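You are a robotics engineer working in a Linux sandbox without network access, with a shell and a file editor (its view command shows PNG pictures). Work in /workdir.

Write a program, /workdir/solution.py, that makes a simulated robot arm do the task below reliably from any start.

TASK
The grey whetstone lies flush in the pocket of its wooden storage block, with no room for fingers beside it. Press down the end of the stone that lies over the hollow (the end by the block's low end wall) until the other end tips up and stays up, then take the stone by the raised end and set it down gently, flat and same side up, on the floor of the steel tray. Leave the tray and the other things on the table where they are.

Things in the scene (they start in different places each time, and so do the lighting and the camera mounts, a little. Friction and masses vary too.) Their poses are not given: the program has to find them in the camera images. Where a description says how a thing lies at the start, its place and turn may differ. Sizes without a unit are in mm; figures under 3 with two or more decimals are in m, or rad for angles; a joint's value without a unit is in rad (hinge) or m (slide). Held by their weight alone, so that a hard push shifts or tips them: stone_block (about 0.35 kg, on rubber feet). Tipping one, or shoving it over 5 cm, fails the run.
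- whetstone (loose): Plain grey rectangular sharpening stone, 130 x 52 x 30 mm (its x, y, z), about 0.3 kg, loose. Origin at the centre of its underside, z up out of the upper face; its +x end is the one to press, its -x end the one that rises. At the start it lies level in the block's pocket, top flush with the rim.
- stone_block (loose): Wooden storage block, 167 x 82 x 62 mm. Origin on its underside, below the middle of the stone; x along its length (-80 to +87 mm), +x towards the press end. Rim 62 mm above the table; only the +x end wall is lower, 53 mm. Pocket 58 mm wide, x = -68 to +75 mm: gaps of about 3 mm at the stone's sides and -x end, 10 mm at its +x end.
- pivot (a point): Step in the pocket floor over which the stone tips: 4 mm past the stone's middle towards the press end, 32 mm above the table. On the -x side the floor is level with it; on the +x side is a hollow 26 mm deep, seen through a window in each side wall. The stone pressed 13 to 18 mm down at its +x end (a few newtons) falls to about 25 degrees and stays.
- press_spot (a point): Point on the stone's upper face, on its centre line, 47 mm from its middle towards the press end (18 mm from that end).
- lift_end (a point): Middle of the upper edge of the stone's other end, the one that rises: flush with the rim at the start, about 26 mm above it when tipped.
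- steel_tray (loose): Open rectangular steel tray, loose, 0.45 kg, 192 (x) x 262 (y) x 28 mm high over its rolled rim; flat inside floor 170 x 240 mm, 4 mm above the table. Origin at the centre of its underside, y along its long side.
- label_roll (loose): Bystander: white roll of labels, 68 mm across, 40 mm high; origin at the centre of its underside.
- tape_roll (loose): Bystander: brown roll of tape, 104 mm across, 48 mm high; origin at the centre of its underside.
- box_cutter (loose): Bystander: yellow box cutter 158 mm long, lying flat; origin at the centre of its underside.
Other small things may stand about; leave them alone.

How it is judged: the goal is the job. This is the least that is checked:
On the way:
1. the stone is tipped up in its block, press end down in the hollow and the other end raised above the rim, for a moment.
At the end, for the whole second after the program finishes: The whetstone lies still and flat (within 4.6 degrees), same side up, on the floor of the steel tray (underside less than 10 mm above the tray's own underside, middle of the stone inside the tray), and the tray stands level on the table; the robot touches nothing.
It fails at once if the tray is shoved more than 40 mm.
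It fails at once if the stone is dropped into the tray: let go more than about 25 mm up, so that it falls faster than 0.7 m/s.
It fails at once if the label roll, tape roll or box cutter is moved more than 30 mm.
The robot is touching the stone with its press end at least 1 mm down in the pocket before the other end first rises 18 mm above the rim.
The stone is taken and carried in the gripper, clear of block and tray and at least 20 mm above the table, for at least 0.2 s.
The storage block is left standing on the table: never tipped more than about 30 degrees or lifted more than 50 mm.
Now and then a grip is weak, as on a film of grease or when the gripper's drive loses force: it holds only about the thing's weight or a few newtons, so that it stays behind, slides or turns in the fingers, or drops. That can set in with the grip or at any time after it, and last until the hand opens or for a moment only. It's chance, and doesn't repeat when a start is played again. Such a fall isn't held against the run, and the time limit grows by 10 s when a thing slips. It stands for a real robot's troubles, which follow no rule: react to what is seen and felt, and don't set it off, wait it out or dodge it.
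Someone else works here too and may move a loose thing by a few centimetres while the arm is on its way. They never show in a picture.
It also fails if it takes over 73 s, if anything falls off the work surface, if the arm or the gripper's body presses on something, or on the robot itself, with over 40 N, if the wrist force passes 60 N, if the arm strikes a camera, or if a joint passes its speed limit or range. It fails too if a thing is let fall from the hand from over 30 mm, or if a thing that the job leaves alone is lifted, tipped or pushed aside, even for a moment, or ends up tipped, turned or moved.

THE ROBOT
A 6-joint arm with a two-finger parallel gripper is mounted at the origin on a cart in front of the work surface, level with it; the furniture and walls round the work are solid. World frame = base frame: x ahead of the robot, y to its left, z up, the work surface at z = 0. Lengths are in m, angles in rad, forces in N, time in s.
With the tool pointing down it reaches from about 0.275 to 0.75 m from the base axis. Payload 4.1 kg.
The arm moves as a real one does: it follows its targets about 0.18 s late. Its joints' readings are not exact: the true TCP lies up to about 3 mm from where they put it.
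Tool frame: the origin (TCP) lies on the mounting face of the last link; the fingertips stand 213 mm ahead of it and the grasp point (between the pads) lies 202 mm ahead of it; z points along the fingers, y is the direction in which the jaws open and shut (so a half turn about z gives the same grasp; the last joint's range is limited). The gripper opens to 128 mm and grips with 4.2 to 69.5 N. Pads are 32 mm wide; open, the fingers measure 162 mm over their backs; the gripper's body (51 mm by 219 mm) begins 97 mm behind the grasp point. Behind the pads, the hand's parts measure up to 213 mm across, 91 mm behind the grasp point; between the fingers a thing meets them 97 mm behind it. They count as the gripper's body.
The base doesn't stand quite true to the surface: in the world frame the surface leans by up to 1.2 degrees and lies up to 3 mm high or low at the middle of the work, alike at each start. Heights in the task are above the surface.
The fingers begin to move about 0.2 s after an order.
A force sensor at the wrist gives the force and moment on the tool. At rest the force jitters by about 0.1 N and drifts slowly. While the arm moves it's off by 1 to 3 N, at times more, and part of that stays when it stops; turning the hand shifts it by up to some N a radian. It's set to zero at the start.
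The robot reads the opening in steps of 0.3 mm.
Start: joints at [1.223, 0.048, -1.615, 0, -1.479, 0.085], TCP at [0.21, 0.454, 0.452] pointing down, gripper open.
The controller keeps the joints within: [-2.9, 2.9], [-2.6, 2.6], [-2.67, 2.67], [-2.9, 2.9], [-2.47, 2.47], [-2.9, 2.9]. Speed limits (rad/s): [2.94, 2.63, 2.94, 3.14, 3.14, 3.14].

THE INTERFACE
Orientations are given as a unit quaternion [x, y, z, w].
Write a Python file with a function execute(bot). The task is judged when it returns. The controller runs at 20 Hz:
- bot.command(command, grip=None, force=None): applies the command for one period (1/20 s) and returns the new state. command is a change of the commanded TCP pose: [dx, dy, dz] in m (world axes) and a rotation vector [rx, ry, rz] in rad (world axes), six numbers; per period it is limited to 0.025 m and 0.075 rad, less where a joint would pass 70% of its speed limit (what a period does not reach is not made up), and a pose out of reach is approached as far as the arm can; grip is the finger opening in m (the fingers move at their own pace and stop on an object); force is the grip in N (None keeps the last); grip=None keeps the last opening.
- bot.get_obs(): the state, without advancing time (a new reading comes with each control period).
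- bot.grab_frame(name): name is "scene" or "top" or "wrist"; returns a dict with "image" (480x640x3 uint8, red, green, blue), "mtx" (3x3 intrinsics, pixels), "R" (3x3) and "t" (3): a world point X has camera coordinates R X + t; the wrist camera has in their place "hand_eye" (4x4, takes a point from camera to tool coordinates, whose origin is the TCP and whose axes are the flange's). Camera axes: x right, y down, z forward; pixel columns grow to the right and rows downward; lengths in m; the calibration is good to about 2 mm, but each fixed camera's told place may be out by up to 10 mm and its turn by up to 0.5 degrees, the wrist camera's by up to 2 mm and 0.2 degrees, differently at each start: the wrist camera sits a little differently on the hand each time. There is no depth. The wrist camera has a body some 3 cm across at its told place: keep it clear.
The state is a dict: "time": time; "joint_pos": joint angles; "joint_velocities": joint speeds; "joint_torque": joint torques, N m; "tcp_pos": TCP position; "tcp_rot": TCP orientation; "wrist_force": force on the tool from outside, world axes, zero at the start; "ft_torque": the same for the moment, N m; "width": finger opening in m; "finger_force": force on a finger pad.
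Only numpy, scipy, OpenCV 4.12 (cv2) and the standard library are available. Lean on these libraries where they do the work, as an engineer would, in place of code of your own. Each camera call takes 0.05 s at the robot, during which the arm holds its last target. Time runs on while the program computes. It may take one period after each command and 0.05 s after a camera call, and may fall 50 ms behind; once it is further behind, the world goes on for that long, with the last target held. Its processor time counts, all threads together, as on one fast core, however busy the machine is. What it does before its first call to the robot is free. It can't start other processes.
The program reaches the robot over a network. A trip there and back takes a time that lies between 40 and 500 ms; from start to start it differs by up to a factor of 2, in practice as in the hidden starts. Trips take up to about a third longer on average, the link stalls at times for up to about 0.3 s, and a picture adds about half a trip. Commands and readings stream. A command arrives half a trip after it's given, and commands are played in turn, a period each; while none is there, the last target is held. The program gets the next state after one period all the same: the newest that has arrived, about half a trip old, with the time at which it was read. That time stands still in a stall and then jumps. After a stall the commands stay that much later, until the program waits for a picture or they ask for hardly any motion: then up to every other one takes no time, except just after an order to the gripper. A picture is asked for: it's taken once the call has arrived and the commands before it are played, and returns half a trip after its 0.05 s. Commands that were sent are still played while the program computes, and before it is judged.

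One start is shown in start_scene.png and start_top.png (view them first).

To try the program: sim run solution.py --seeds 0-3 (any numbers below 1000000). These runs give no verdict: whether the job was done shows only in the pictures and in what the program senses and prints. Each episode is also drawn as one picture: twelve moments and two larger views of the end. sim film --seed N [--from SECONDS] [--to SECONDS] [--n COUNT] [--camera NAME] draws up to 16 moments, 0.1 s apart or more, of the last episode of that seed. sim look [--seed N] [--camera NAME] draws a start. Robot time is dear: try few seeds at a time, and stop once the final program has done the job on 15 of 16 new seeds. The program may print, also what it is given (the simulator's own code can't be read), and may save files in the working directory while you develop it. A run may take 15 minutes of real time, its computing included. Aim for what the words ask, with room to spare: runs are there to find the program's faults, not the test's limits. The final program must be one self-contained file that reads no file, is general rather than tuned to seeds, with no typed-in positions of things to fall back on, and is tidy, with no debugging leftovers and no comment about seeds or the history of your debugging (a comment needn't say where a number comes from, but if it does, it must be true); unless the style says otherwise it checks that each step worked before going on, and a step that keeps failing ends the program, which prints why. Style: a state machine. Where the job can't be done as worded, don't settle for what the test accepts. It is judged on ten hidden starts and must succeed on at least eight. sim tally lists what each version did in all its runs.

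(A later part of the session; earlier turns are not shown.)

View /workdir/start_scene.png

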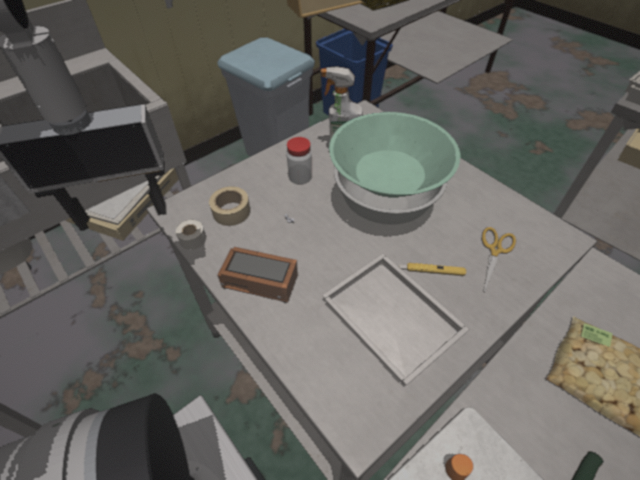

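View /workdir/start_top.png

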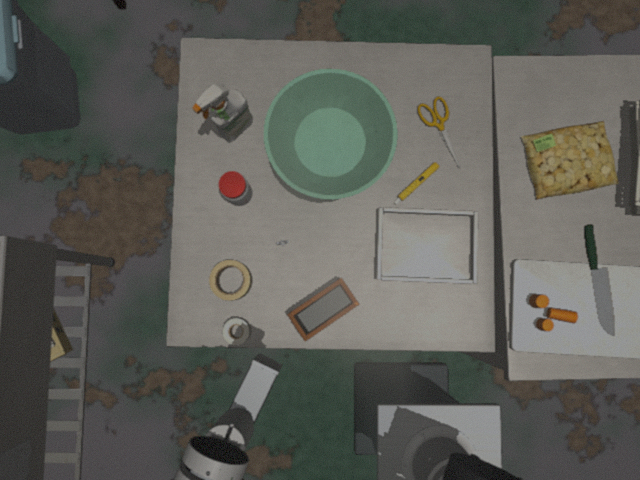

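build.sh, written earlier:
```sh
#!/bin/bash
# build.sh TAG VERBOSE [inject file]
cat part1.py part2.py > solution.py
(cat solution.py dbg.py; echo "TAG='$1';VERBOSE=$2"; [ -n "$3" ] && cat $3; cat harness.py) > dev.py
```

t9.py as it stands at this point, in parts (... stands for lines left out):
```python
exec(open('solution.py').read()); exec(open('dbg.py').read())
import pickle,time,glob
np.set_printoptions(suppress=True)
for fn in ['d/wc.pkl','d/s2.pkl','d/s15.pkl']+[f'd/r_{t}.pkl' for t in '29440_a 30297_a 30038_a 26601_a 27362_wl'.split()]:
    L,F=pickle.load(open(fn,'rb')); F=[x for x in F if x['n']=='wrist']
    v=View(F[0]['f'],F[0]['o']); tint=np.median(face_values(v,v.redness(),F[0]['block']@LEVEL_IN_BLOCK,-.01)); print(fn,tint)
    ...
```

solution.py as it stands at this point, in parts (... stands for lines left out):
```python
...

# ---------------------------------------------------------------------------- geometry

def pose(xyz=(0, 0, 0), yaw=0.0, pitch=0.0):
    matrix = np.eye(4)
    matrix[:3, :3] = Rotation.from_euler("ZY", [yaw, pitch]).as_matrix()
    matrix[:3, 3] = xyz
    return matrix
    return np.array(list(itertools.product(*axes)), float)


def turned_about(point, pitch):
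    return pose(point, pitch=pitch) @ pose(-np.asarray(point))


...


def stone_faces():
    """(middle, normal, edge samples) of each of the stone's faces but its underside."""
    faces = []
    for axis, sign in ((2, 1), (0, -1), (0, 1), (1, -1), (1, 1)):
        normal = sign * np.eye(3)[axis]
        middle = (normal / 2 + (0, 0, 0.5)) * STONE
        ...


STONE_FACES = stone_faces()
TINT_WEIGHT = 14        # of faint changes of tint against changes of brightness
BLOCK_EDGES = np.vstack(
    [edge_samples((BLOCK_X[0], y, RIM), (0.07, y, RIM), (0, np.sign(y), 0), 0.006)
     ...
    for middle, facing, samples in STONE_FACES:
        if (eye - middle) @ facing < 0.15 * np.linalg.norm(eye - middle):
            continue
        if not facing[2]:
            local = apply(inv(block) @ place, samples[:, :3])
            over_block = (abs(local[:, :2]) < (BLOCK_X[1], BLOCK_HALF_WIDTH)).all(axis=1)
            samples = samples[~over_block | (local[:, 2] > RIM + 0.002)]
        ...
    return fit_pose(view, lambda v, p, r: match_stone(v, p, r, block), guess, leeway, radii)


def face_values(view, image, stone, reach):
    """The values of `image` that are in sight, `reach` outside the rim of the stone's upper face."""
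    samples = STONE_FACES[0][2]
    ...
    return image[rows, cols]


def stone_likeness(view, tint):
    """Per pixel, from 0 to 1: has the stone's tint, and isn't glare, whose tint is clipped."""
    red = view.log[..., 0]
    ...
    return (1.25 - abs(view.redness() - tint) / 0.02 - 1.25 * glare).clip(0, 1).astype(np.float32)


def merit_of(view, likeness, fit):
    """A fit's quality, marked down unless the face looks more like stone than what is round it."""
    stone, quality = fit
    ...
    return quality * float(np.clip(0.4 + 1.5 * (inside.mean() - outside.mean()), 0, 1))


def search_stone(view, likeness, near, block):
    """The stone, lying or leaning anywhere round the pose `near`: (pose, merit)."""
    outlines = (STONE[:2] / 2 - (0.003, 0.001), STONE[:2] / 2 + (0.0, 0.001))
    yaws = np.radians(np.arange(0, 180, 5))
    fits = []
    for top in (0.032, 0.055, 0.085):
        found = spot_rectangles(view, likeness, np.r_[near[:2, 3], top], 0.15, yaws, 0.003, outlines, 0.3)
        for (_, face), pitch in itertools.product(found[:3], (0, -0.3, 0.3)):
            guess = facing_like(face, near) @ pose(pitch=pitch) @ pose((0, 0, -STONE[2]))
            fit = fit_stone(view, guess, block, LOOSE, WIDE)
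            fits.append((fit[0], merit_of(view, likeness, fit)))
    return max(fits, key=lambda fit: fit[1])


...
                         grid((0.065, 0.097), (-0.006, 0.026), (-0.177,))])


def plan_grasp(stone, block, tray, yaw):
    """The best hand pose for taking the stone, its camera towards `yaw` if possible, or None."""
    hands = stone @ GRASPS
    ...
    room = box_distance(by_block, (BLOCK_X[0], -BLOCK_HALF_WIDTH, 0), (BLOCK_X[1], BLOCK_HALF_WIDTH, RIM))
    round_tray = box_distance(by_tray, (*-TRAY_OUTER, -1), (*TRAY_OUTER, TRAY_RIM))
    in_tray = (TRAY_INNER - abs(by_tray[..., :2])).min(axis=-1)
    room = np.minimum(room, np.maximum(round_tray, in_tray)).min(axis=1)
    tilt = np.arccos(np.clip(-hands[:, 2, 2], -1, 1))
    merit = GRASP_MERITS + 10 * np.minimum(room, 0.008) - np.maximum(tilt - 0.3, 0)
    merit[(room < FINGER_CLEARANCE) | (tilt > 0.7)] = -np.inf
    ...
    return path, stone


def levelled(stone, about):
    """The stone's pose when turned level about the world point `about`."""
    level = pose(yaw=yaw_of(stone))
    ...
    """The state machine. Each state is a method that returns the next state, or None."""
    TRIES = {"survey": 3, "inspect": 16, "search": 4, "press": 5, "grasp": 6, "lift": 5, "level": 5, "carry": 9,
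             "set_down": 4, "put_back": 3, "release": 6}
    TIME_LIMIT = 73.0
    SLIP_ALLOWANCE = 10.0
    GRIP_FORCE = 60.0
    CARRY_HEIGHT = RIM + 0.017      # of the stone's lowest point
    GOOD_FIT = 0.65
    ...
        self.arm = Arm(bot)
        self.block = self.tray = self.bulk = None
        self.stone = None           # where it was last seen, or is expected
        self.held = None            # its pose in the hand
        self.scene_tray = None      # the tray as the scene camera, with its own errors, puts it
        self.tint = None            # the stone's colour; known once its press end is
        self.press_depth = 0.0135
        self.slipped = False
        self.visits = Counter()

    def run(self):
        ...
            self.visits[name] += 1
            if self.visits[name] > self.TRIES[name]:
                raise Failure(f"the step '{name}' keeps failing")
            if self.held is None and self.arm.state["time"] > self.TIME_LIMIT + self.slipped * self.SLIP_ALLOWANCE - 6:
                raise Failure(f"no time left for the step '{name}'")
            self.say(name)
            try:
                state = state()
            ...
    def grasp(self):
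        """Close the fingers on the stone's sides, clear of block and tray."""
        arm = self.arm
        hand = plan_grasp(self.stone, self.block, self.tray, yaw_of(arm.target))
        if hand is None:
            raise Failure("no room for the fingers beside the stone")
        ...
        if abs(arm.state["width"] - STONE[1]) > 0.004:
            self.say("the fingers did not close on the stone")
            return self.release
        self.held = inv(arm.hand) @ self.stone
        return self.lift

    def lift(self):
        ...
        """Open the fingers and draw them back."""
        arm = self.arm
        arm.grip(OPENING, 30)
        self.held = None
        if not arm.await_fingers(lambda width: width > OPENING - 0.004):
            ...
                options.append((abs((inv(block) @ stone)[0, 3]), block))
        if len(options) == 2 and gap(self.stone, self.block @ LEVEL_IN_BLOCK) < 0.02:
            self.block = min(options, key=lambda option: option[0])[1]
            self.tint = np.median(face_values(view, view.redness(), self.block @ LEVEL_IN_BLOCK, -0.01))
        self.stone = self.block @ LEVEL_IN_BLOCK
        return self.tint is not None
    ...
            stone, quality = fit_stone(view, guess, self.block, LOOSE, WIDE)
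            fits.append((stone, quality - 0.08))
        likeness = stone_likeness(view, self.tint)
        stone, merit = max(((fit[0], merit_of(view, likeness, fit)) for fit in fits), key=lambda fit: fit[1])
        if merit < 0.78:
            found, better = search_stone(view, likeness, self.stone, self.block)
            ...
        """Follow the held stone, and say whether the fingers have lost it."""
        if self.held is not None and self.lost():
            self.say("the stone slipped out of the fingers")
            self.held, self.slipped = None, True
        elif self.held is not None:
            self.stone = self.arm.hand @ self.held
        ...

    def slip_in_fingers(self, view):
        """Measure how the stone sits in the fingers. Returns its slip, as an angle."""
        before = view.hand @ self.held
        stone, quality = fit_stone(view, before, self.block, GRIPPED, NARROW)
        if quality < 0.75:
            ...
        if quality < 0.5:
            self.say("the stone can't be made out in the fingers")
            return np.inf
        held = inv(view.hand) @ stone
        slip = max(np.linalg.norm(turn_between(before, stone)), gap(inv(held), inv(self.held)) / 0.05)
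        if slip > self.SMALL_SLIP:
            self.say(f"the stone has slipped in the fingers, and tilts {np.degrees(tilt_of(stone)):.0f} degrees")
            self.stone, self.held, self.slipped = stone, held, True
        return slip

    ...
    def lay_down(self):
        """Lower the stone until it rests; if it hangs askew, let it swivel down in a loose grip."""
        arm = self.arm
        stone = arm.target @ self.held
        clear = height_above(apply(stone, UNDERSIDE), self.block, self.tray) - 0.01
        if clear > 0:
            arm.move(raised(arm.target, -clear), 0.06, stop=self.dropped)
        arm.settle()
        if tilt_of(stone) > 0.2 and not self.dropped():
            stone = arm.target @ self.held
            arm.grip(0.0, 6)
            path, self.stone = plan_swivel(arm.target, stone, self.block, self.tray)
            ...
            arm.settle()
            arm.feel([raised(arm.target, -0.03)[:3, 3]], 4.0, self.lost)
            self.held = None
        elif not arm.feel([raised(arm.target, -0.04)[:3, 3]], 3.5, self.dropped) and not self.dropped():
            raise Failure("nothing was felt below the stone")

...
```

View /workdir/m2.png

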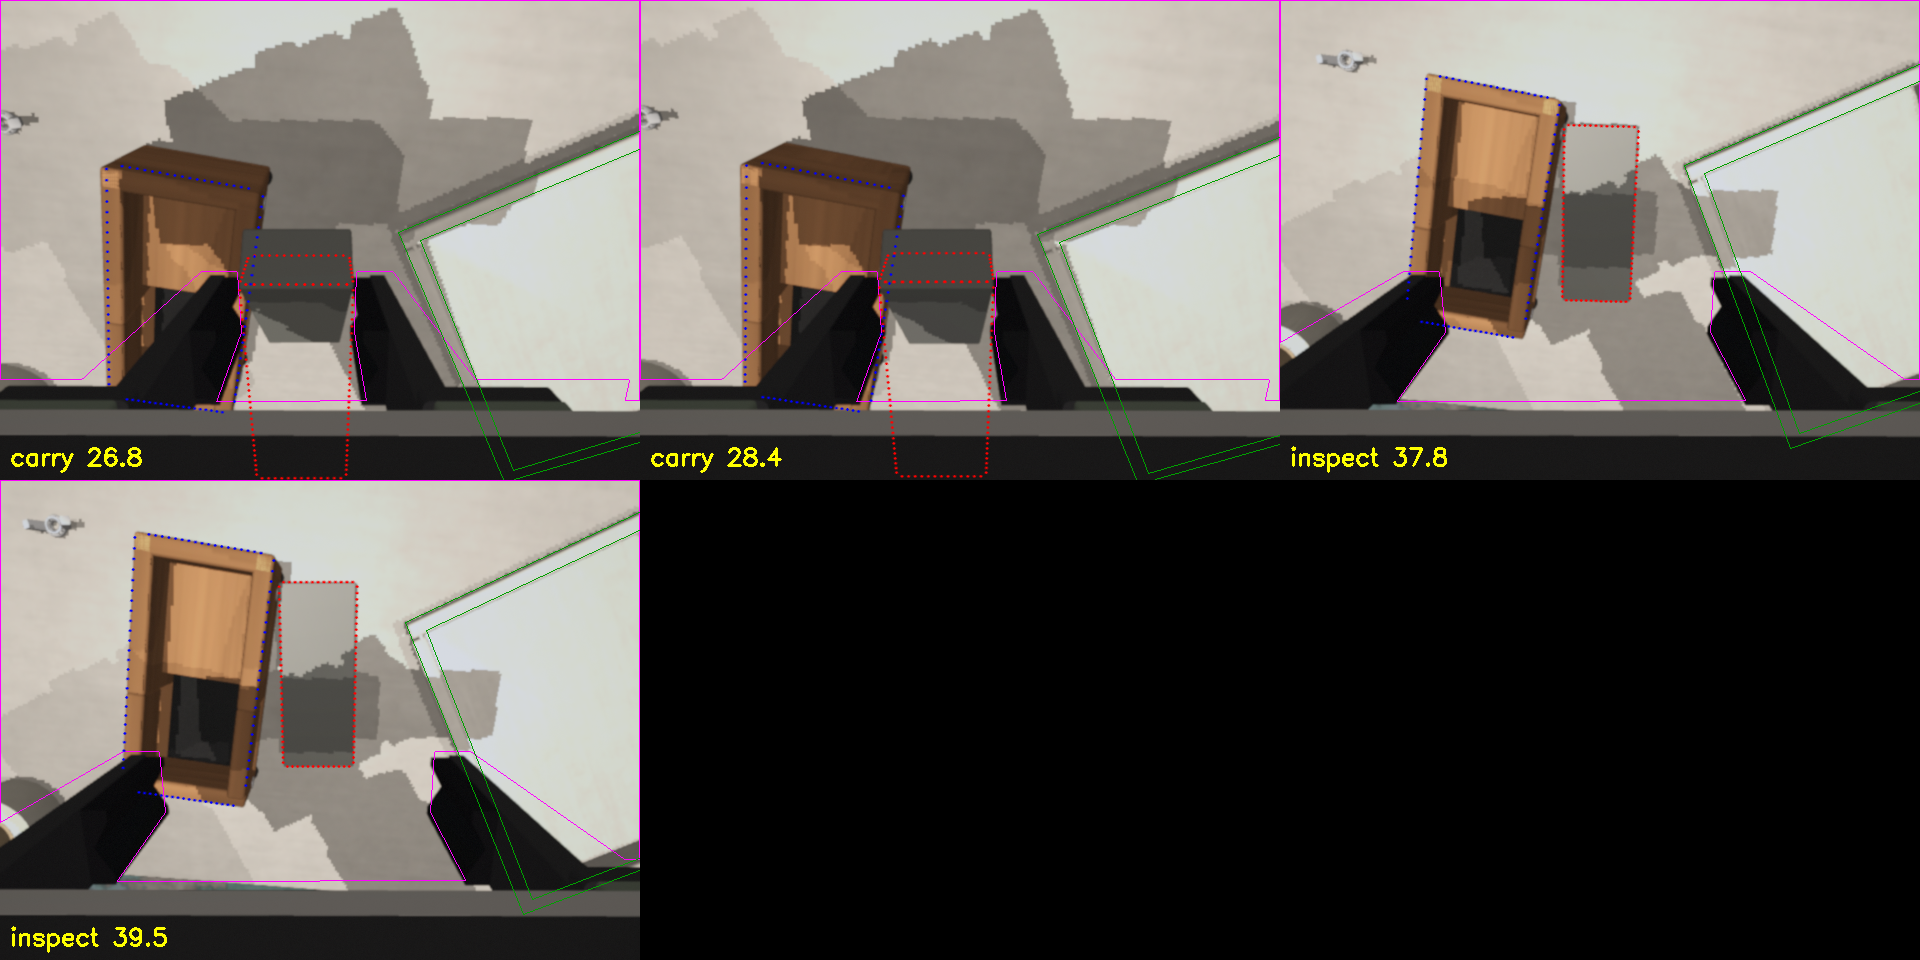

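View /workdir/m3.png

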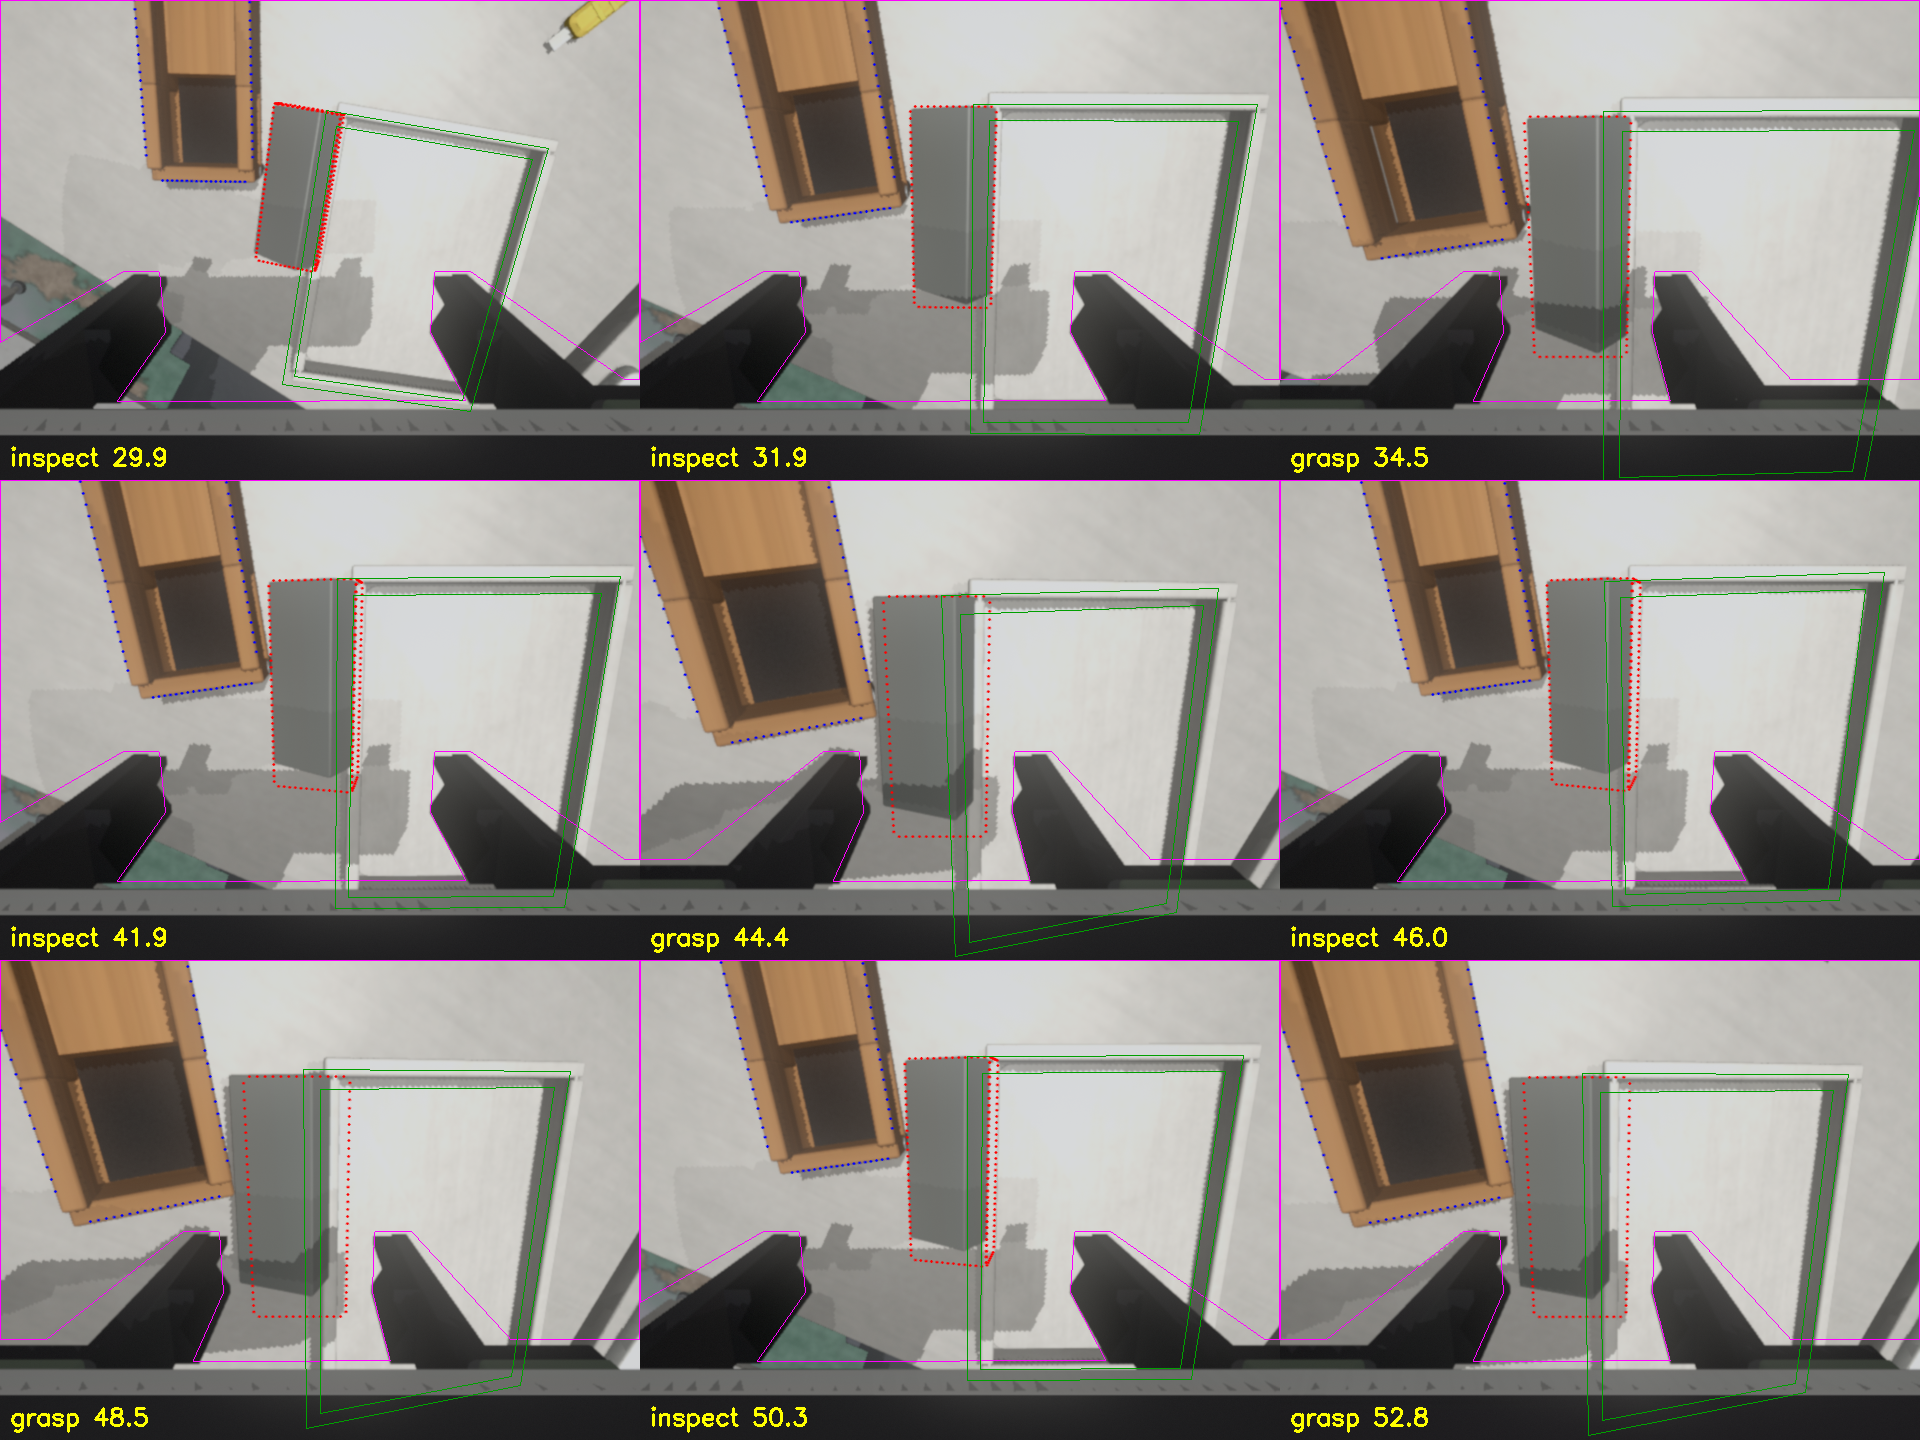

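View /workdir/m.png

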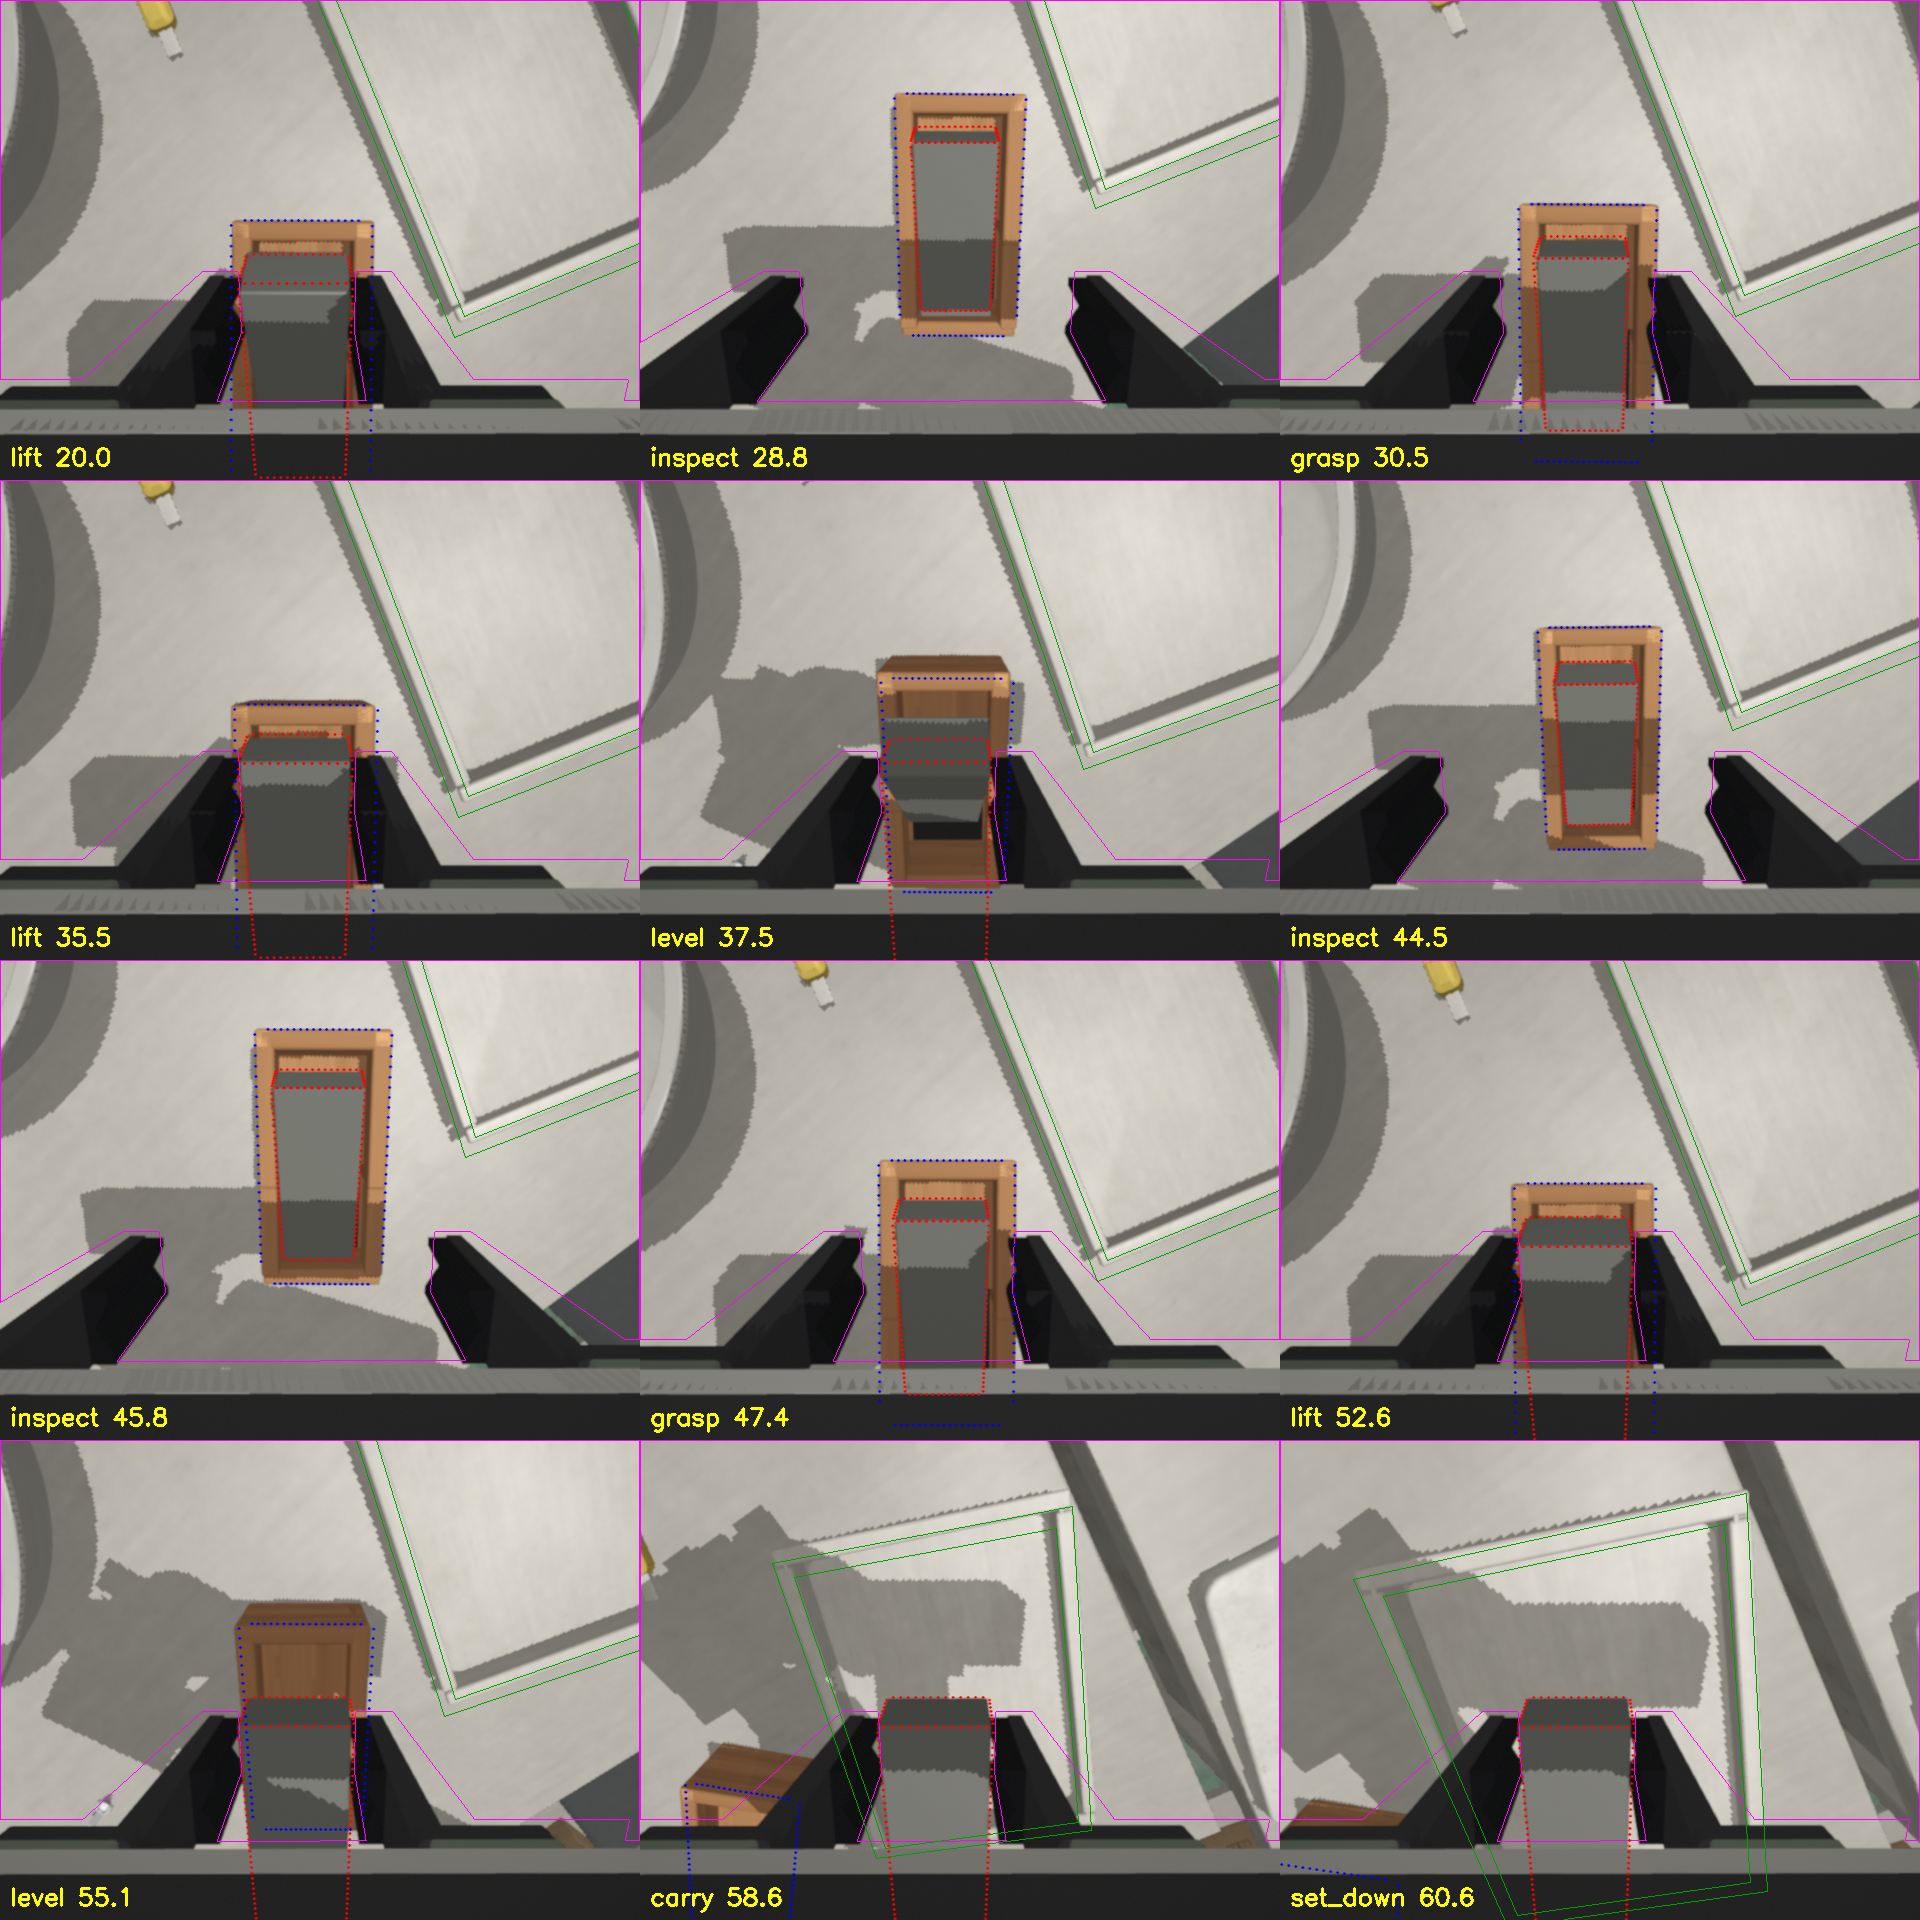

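```bash
cd /workdir; cp d/r_29406_wc.pkl d/wc2.pkl; cp d/r_30466_dc.pkl d/dc.pkl; python3 - <<'E'
s=open('part1.py').read()
def rep(a,b):
    global s
    assert a in s,a
    s=s.replace(a,b)
def between(a,b,new):
    global s
    i=s.index(a); j=s.index(b,i); s=s[:i]+new+s[j:]
rep("def pose(xyz=(0, 0, 0), yaw=0.0, pitch=0.0):","def pose(xyz=(0, 0, 0), yaw=0.0, pitch=0.0, roll=0.0):")
rep('from_euler("ZY", [yaw, pitch])','from_euler("ZYX", [yaw, pitch, roll])')
rep('''def turned_about(point, pitch):
    return pose(point, pitch=pitch)''','''def turned_about(point, pitch=0.0, roll=0.0):
    return pose(point, pitch=pitch, roll=roll)''')
rep("of each of the stone's faces but its underside.","of each of the stone's faces, the upper one first.")
rep("((2, 1), (0, -1), (0, 1), (1, -1), (1, 1))","itertools.product((2, 0, 1), (1, -1))")
rep("        if not facing[2]:\n","        if facing[2] < 1:\n")
between("def face_values(","def stone_likeness","""def values_at(view, image, points):
    pixels = view.project(points)
    cols, rows = np.round(pixels[view.sees(pixels)]).astype(int).T
    return image[rows, cols]


""")
between("def merit_of(","def search_stone",'''def merit_of(view, likeness, stone, quality):
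    """A fit's quality, marked down unless it covers stone-like pixels and little of them is left out."""
    middle = apply(stone, STONE_MIDDLE)
    inside = values_at(view, likeness, apply(stone, STONE_CORE))
    corners = view.project(apply(stone, STONE_CORNERS)).astype(np.int32)
    outline = cv2.fillConvexPoly(np.zeros_like(view.free), cv2.convexHull(corners), 1)
    near, far = (cv2.dilate(outline, np.ones((size, size), np.uint8)) for size in (7, 25))
    outside = likeness[(far > near) & (view.free > 0)]
    if min(len(inside), len(outside)) < 20:
        return 0.0
    return quality * float(np.clip(1.35 * (inside.mean() - 2 * outside.mean()), 0, 1))


'''.replace("    middle = apply(stone, STONE_MIDDLE)\n",""))
rep("TINT_WEIGHT =","STONE_CORE = grid(np.linspace(-0.06, 0.06, 25), (-0.02, -0.007, 0.007, 0.02), (0.005, 0.025))\nTINT_WEIGHT =")
between("        for (_, face), pitch in","    return max(fits","""        for (_, face), (pitch, roll) in itertools.product(found[:2], leans):
            guess = facing_like(face, near) @ pose((0, 0, -STONE[2])) @ turned_about(STONE_MIDDLE, pitch, roll)
            stone, quality = fit_stone(view, guess, block, LOOSE, WIDE)
            fits.append((stone, merit_of(view, likeness, stone, quality)))
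""")
rep("    fits = []\n    for top in","    leans = ((0, 0), (-0.3, 0), (0.3, 0), (0, -0.65), (0, 0.65))\n    fits = []\n    for top in")
open('part1.py','w').write(s)

s=open('part2.py').read()
rep("np.median(face_values(view, view.redness(), self.block @ LEVEL_IN_BLOCK, -0.01))","np.median(values_at(view, view.redness(), apply(self.block @ LEVEL_IN_BLOCK, STONE_CORE)))")
rep("((fit[0], merit_of(view, likeness, fit)) for fit in fits)","((fit[0], merit_of(view, likeness, *fit)) for fit in fits)")
between("        before = view.hand @ self.held","        held = inv(view.hand) @ stone",'''        before, likeness = view.hand @ self.held, stone_likeness(view, self.tint)

        def fit(guess, radii):
            stone, quality = fit_stone(view, guess, self.block, GRIPPED, radii)
            return stone, merit_of(view, likeness, stone, quality)

        stone, merit = fit(before, NARROW)
        if merit < 0.8:
            guesses = [view.hand @ turned_about((0, 0, -0.008), turn) @ self.held
                       for turn in np.radians(np.arange(-90, 91, 7.5))]
            fits = [fit(guess, WIDE) for guess in guesses
                    if apply(guess, STONE_MIDDLE)[2] < apply(before, STONE_MIDDLE)[2] + 0.002]
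            stone, merit = max(fits + [(stone, merit + 0.1)], key=lambda pair: pair[1])
        if merit < 0.4:
            self.say("the stone can't be made out in the fingers")
            return np.inf
''')
rep('''    room = np.minimum(room, np.maximum(round_tray, in_tray)).min(axis=1)
''','''    room = np.minimum.reduce([room, np.maximum(round_tray, in_tray), by_block[..., 2]]).min(axis=1)
''')
rep('''def plan_grasp(''','''def as_gripped(stone):
    """The pose the closing fingers give a stone: one that leans sideways is partly righted."""
    roll = np.arcsin(stone[2, 1])
    return stone @ turned_about(STONE_MIDDLE, roll=-np.clip(roll, -0.38, 0.38) * (abs(roll) > 0.3))


def plan_grasp(''')
rep("plan_grasp(self.stone, self.block","plan_grasp(as_gripped(self.stone), self.block")
rep("        self.held = inv(arm.hand) @ self.stone\n","        self.held = inv(arm.hand) @ as_gripped(self.stone)\n")
rep('''def levelled(''','''def plan_drag(hand, stone, block, tray):
    """The least sideways shift that gives a stone standing on one end room to lie and be taken."""
    standing = np.vstack([apply(stone, UNDERSIDE), apply(hand, FINGER_POINTS)])
    foot = standing[standing[:, 2] < standing[:, 2].min() + 0.004].mean(axis=0)
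    bed = apply(levelled(stone, foot), grid(np.linspace(-0.075, 0.075, 16), np.linspace(-0.06, 0.06, 13), (0,)))
    least = min(height_above(standing, block, tray), 0) - 0.006
    steps = np.linspace(-0.08, 0.08, 17)
    for shift in sorted(grid(steps, steps, (0,)), key=np.linalg.norm):
        if np.linalg.norm(shift) > 0.08:
            break
        way = np.vstack([standing + share * shift for share in np.linspace(0, 1, 9)])
        if (height_above(bed + shift, block, tray) > -0.012 and height_above(way, block, tray) > least
                and height_above(foot[None] + shift, block, tray) < 0.012):
            return shift
    return np.zeros(3)


def levelled(''')
between("            stone = arm.target @ self.held\n            arm.grip(0.0, 6)","        elif not arm.feel","""            shift = plan_drag(arm.target, arm.target @ self.held, self.block, self.tray)
            arm.move(shifted(arm.target, shift), 0.05, stop=self.dropped)
            arm.settle()
        if self.dropped():
            return
        if tilt_of(stone) > 0.2:
            arm.grip(0.0, 6)
            path, self.stone = plan_swivel(arm.target, arm.target @ self.held, self.block, self.tray)
            arm.feel(path, 15.0, self.lost, lead=0.012)
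            arm.settle()
""")
rep("""            if self.held is None and self.arm.state["time"] > self.TIME_LIMIT + self.slipped * self.SLIP_ALLOWANCE - 6:
                raise Failure(f"no time left for the step '{name}'")
""","""            if name in ("inspect", "search") and self.arm.state["time"] > self.LAST_LOOK and self.lies_in_tray():
                raise Failure("the stone is down in the tray, but there is no time left to check it")
""")
rep("""    TIME_LIMIT = 73.0
    SLIP_ALLOWANCE = 10.0
""","""    LAST_LOOK = 67.0                # s
""")
rep("        self.slipped = False\n","")
rep("self.held, self.slipped = None, True","self.held = None")
rep("self.stone, self.held, self.slipped = stone, held, True","self.stone, self.held = stone, held")
open('part2.py','w').write(s)
E
./build.sh a 0; cat > t9.py <<'E'
exec(open('solution.py').read()); exec(open('dbg.py').read())
import pickle,time,glob
np.set_printoptions(suppress=True)
for fn in ['d/wc.pkl','d/wc2.pkl','d/dc.pkl','d/s2.pkl','d/s15.pkl']+[f'd/r_{t}.pkl' for t in '29440_a 30297_a 30038_a 26601_a 27362_wl 28822_wv'.split()]:
    L,F=pickle.load(open(fn,'rb')); F=[x for x in F if x['n']=='wrist']
    v=View(F[0]['f'],F[0]['o']); tint=np.median(values_at(v,v.redness(),apply(F[0]['block']@LEVEL_IN_BLOCK,STONE_CORE))); print(fn,tint)
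    j=Job.__new__(Job); j.tint=tint; j.say=lambda t:None
    for x in F[:14]:
        v=View(x['f'],x['o']); lk=stone_likeness(v,tint); j.block=x['block']; t=time.time()
        if x['state'] in('inspect','search'):
            j.stone=x['stone']; s2,q2=j.best_stone(v,fit_block(v,j.block)[1]>.6)
            print('  ',x['state'],desc(s2),round(q2,2),round(time.time()-t,2))
        elif x['state'] in('lift','level','carry','set_down') and x.get('held') is not None:
            j.held=x['held']; sl=j.slip_in_fingers(v); s=v.hand@j.held; s,q=fit_stone(v,s,j.block,GRIPPED,NARROW)
            print('      ',x['state'],'slip',round(sl,2),'tilt',round(np.degrees(tilt_of(s))),'q',round(q,2),'merit',round(merit_of(v,lk,s,q),2),round(time.time()-t,2))
E
python3 t9.py 2>&1
```

```text
d/wc.pkl 0.016002178
   inspect [477.5 297.9  30.6] ypr [174.2  -1.2   0. ] 0.89 0.05
   inspect [473.7 298.5  32.3] ypr [174.   22.1  -0.1] 0.97 0.05
       lift slip 0.02 tilt 22 q 0.99 merit 0.99 0.02
       level slip 0.03 tilt 1 q 0.95 merit 0.95 0.02
       carry slip 0.88 tilt 48 q 0.97 merit 0.97 0.15
       carry slip 0.43 tilt 77 q 0.79 merit 0.79 0.09
       set_down slip 0.47 tilt 78 q 0.6 merit 0.6 0.09
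       set_down slip 0.03 tilt 78 q 0.67 merit 0.67 0.06
       carry slip 0.05 tilt 78 q 0.63 merit 0.63 0.07
       set_down slip 0.04 tilt 78 q 0.66 merit 0.66 0.07
   inspect [625.8  81.9   9.7] ypr [-166.2  -12.8    0.2] 0.82 0.62
   search [625.9  80.3  14.7] ypr [-166.1  -14.5    2.7] 0.99 0.6
d/wc2.pkl 0.015586615
   inspect [477.6 297.9  30.8] ypr [174.2  -1.3   0.1] 0.89 0.06
   inspect [473.6 298.3  32.1] ypr [174.   22.1  -0.2] 0.98 0.07
       lift slip 0.02 tilt 22 q 0.97 merit 0.97 0.02
       level slip 0.03 tilt 1 q 0.93 merit 0.93 0.03
       carry slip 0.67 tilt 38 q 0.61 merit 0.61 0.19
       carry slip 0.72 tilt 42 q 0.97 merit 0.97 0.2
   inspect [477.4 222.4  -0.4] ypr [-175.1    0.1   -0. ] 0.88 0.07
   inspect [478.2 222.4   1.4] ypr [-175.    -0.3   -0. ] 0.83 0.06
d/dc.pkl -0.00683856
   inspect [515.3 292.8  31.4] ypr [-144.2   -1.6   -0.2] 1.0 0.05
   inspect [513.1 291.4  31.2] ypr [-144.3   22.5   -0.2] 0.96 0.05
       lift slip 0.05 tilt 22 q 0.85 merit 0.85 0.02
       level slip 0.05 tilt 0 q 0.93 merit 0.9 0.02
   inspect [478.4 185.   23.6] ypr [-152.9    1.    -8.6] 0.88 0.67
   inspect [476.4 186.6   8.4] ypr [-153.2   -0.   -22.8] 0.74 0.68
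   inspect [482.6 176.   15.5] ypr [-153.3   -1.1   38.2] 0.79 0.68
   inspect [482.6 175.8  15.3] ypr [-153.3   -1.2   38.3] 0.79 0.72
   inspect [482.8 175.8  15.3] ypr [-153.4   -1.2   38.3] 0.79 0.71
d/s2.pkl -0.013480425
   inspect [522.5 336.6  32.1] ypr [128.3  -0.9  -0.1] 1.0 0.1
   inspect [522.2 337.   31.9] ypr [128.2  25.2  -0.3] 0.82 0.04
   search [521.8 336.9  29.8] ypr [128.8  25.1   0.1] 0.94 0.04
   inspect [522.  336.9  31.5] ypr [128.3  25.2  -0.3] 0.83 0.1
       lift slip 0.01 tilt 22 q 0.96 merit 0.96 0.02
       lift slip 0.02 tilt 1 q 0.95 merit 0.95 0.02
       carry slip 0.01 tilt 1 q 0.91 merit 0.91 0.02
       set_down slip 0.01 tilt 0 q 0.87 merit 0.87 0.02
   inspect [494.3  59.2   3.5] ypr [124.4  -0.5  -0.5] 0.84 0.02
   inspect [494.4  59.3   3.2] ypr [124.5  -1.3  -0.4] 0.84 0.01
   search [494.8  59.9   2.6] ypr [124.5  -0.6  -0.8] 0.9 0.01
d/s15.pkl -0.009091854
   inspect [414.  405.7  34.1] ypr [122.8   1.1   0.1] 1.0 0.05
   inspect [414.6 410.9  35. ] ypr [122.9  22.3   0.2] 0.96 0.08
       lift slip 0.06 tilt 22 q 0.94 merit 0.94 0.02
       level slip 0.05 tilt 0 q 0.95 merit 0.63 0.18
       carry slip inf tilt 0 q 0.99 merit 0.0 0.21
       set_down slip inf tilt 0 q 0.99 merit 0.0 0.24
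   inspect [494.7  44.   12.5] ypr [140.3   8.    0.6] 0.87 0.79
d/r_29440_a.pkl -0.014107227
   inspect [476.5 266.8  32.8] ypr [-169.6   -1.9    0. ] 0.93 0.06
   inspect [472.7 266.4  32.9] ypr [-170.3   22.5   -0.6] 0.94 0.07
       lift slip 0.02 tilt 22 q 0.93 merit 0.93 0.02
       level slip 0.03 tilt 1 q 0.87 merit 0.87 0.02
       carry slip 0.02 tilt 1 q 0.87 merit 0.78 0.2
       set_down slip 0.02 tilt 1 q 0.94 merit 0.85 0.03
   inspect [553.5  41.9   4.3] ypr [129.9  -0.1  -0. ] 0.92 0.03
d/r_30297_a.pkl -0.009597778
   inspect [459.1 249.   30.5] ypr [127.3  -1.7   0.2] 0.99 0.06
   inspect [457.3 251.4  30.3] ypr [127.6  22.3   0.3] 0.97 0.07
       lift slip 0.02 tilt 22 q 0.94 merit 0.94 0.02
       level slip 0.02 tilt 1 q 0.95 merit 0.95 0.02
       carry slip 0.02 tilt 1 q 0.94 merit 0.32 0.19
       set_down slip 0.02 tilt 1 q 0.94 merit 0.42 0.24
   inspect [552.4 -24.1   2.5] ypr [164.1  -0.1   0. ] 1.0 0.03
d/r_30038_a.pkl -0.004384041
   inspect [535.7 213.   30.3] ypr [152.8  -1.5  -0.1] 0.94 0.07
   inspect [531.7 215.   30. ] ypr [153.1  22.2  -0.2] 0.97 0.06
       lift slip 0.04 tilt 21 q 0.92 merit 0.92 0.02
       level slip 0.03 tilt 1 q 0.97 merit 0.97 0.02
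       carry slip 0.03 tilt 1 q 0.95 merit 0.95 0.02
       set_down slip 0.03 tilt 1 q 0.97 merit 0.97 0.02
   inspect [504.5   6.6   0.5] ypr [175.5  -0.3  -0. ] 0.87 0.02
d/r_26601_a.pkl -0.022509336
   inspect [417.4 283.6  34.1] ypr [164.5  -1.8   0. ] 1.0 0.08
   inspect [415.3 284.4  34.5] ypr [164.3  22.   -0.3] 0.92 0.07
       lift slip 0.04 tilt 21 q 0.96 merit 0.96 0.02
       level slip 0.03 tilt 1 q 0.99 merit 0.99 0.02
       carry slip 0.03 tilt 1 q 1.0 merit 1.0 0.02
       set_down slip 0.03 tilt 1 q 1.0 merit 0.97 0.02
   inspect [504.2  24.7   6.4] ypr [170.    0.1   0. ] 0.98 0.03
d/r_27362_wl.pkl -0.009850979
   inspect [472.8 338.8  31.1] ypr [146.3  -1.2   0. ] 0.9 0.07
   inspect [469.4 340.9  33.1] ypr [146.2  22.2   0.2] 0.91 0.07
       lift slip 0.28 tilt 39 q 0.95 merit 0.82 0.18
   inspect [468.3 341.8  32.8] ypr [146.2  16.4   0.3] 0.91 0.06
   inspect [468.6 341.9  32.5] ypr [146.1  16.4  -0.1] 0.98 0.74
       lift slip 0.13 tilt 16 q 0.94 merit 0.94 0.03
       level slip 0.01 tilt 1 q 0.94 merit 0.94 0.02
       carry slip 0.01 tilt 1 q 0.95 merit 0.94 0.02
       set_down slip 0.01 tilt 1 q 0.9 merit 0.9 0.02
   inspect [454.9   5.2   5.2] ypr [163.4  -0.1   0. ] 0.98 0.03
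d/r_28822_wv.pkl -0.0040512085
   inspect [513.6 210.1  30.1] ypr [136.6  -2.   -0. ] 1.0 0.05
   inspect [511.2 212.   30.9] ypr [136.6  22.4   0.2] 0.95 0.06
       lift slip 0.27 tilt 38 q 0.91 merit 0.91 0.17
   inspect [514.6 212.1  32.6] ypr [136.6  17.9  -0.2] 0.75 0.61
       lift slip 0.11 tilt 13 q 0.95 merit 0.88 0.02
       level slip 0.84 tilt 48 q 0.89 merit 0.72 0.18
   inspect [516.6 212.2  33.9] ypr [137.1  21.5   0.2] 0.92 0.06
   inspect [516.6 212.4  33.7] ypr [136.9  21.6   0.1] 0.89 0.06
       lift slip 0.07 tilt 20 q 0.89 merit 0.89 0.02
       level slip 0.08 tilt 2 q 0.95 merit 0.95 0.02
```

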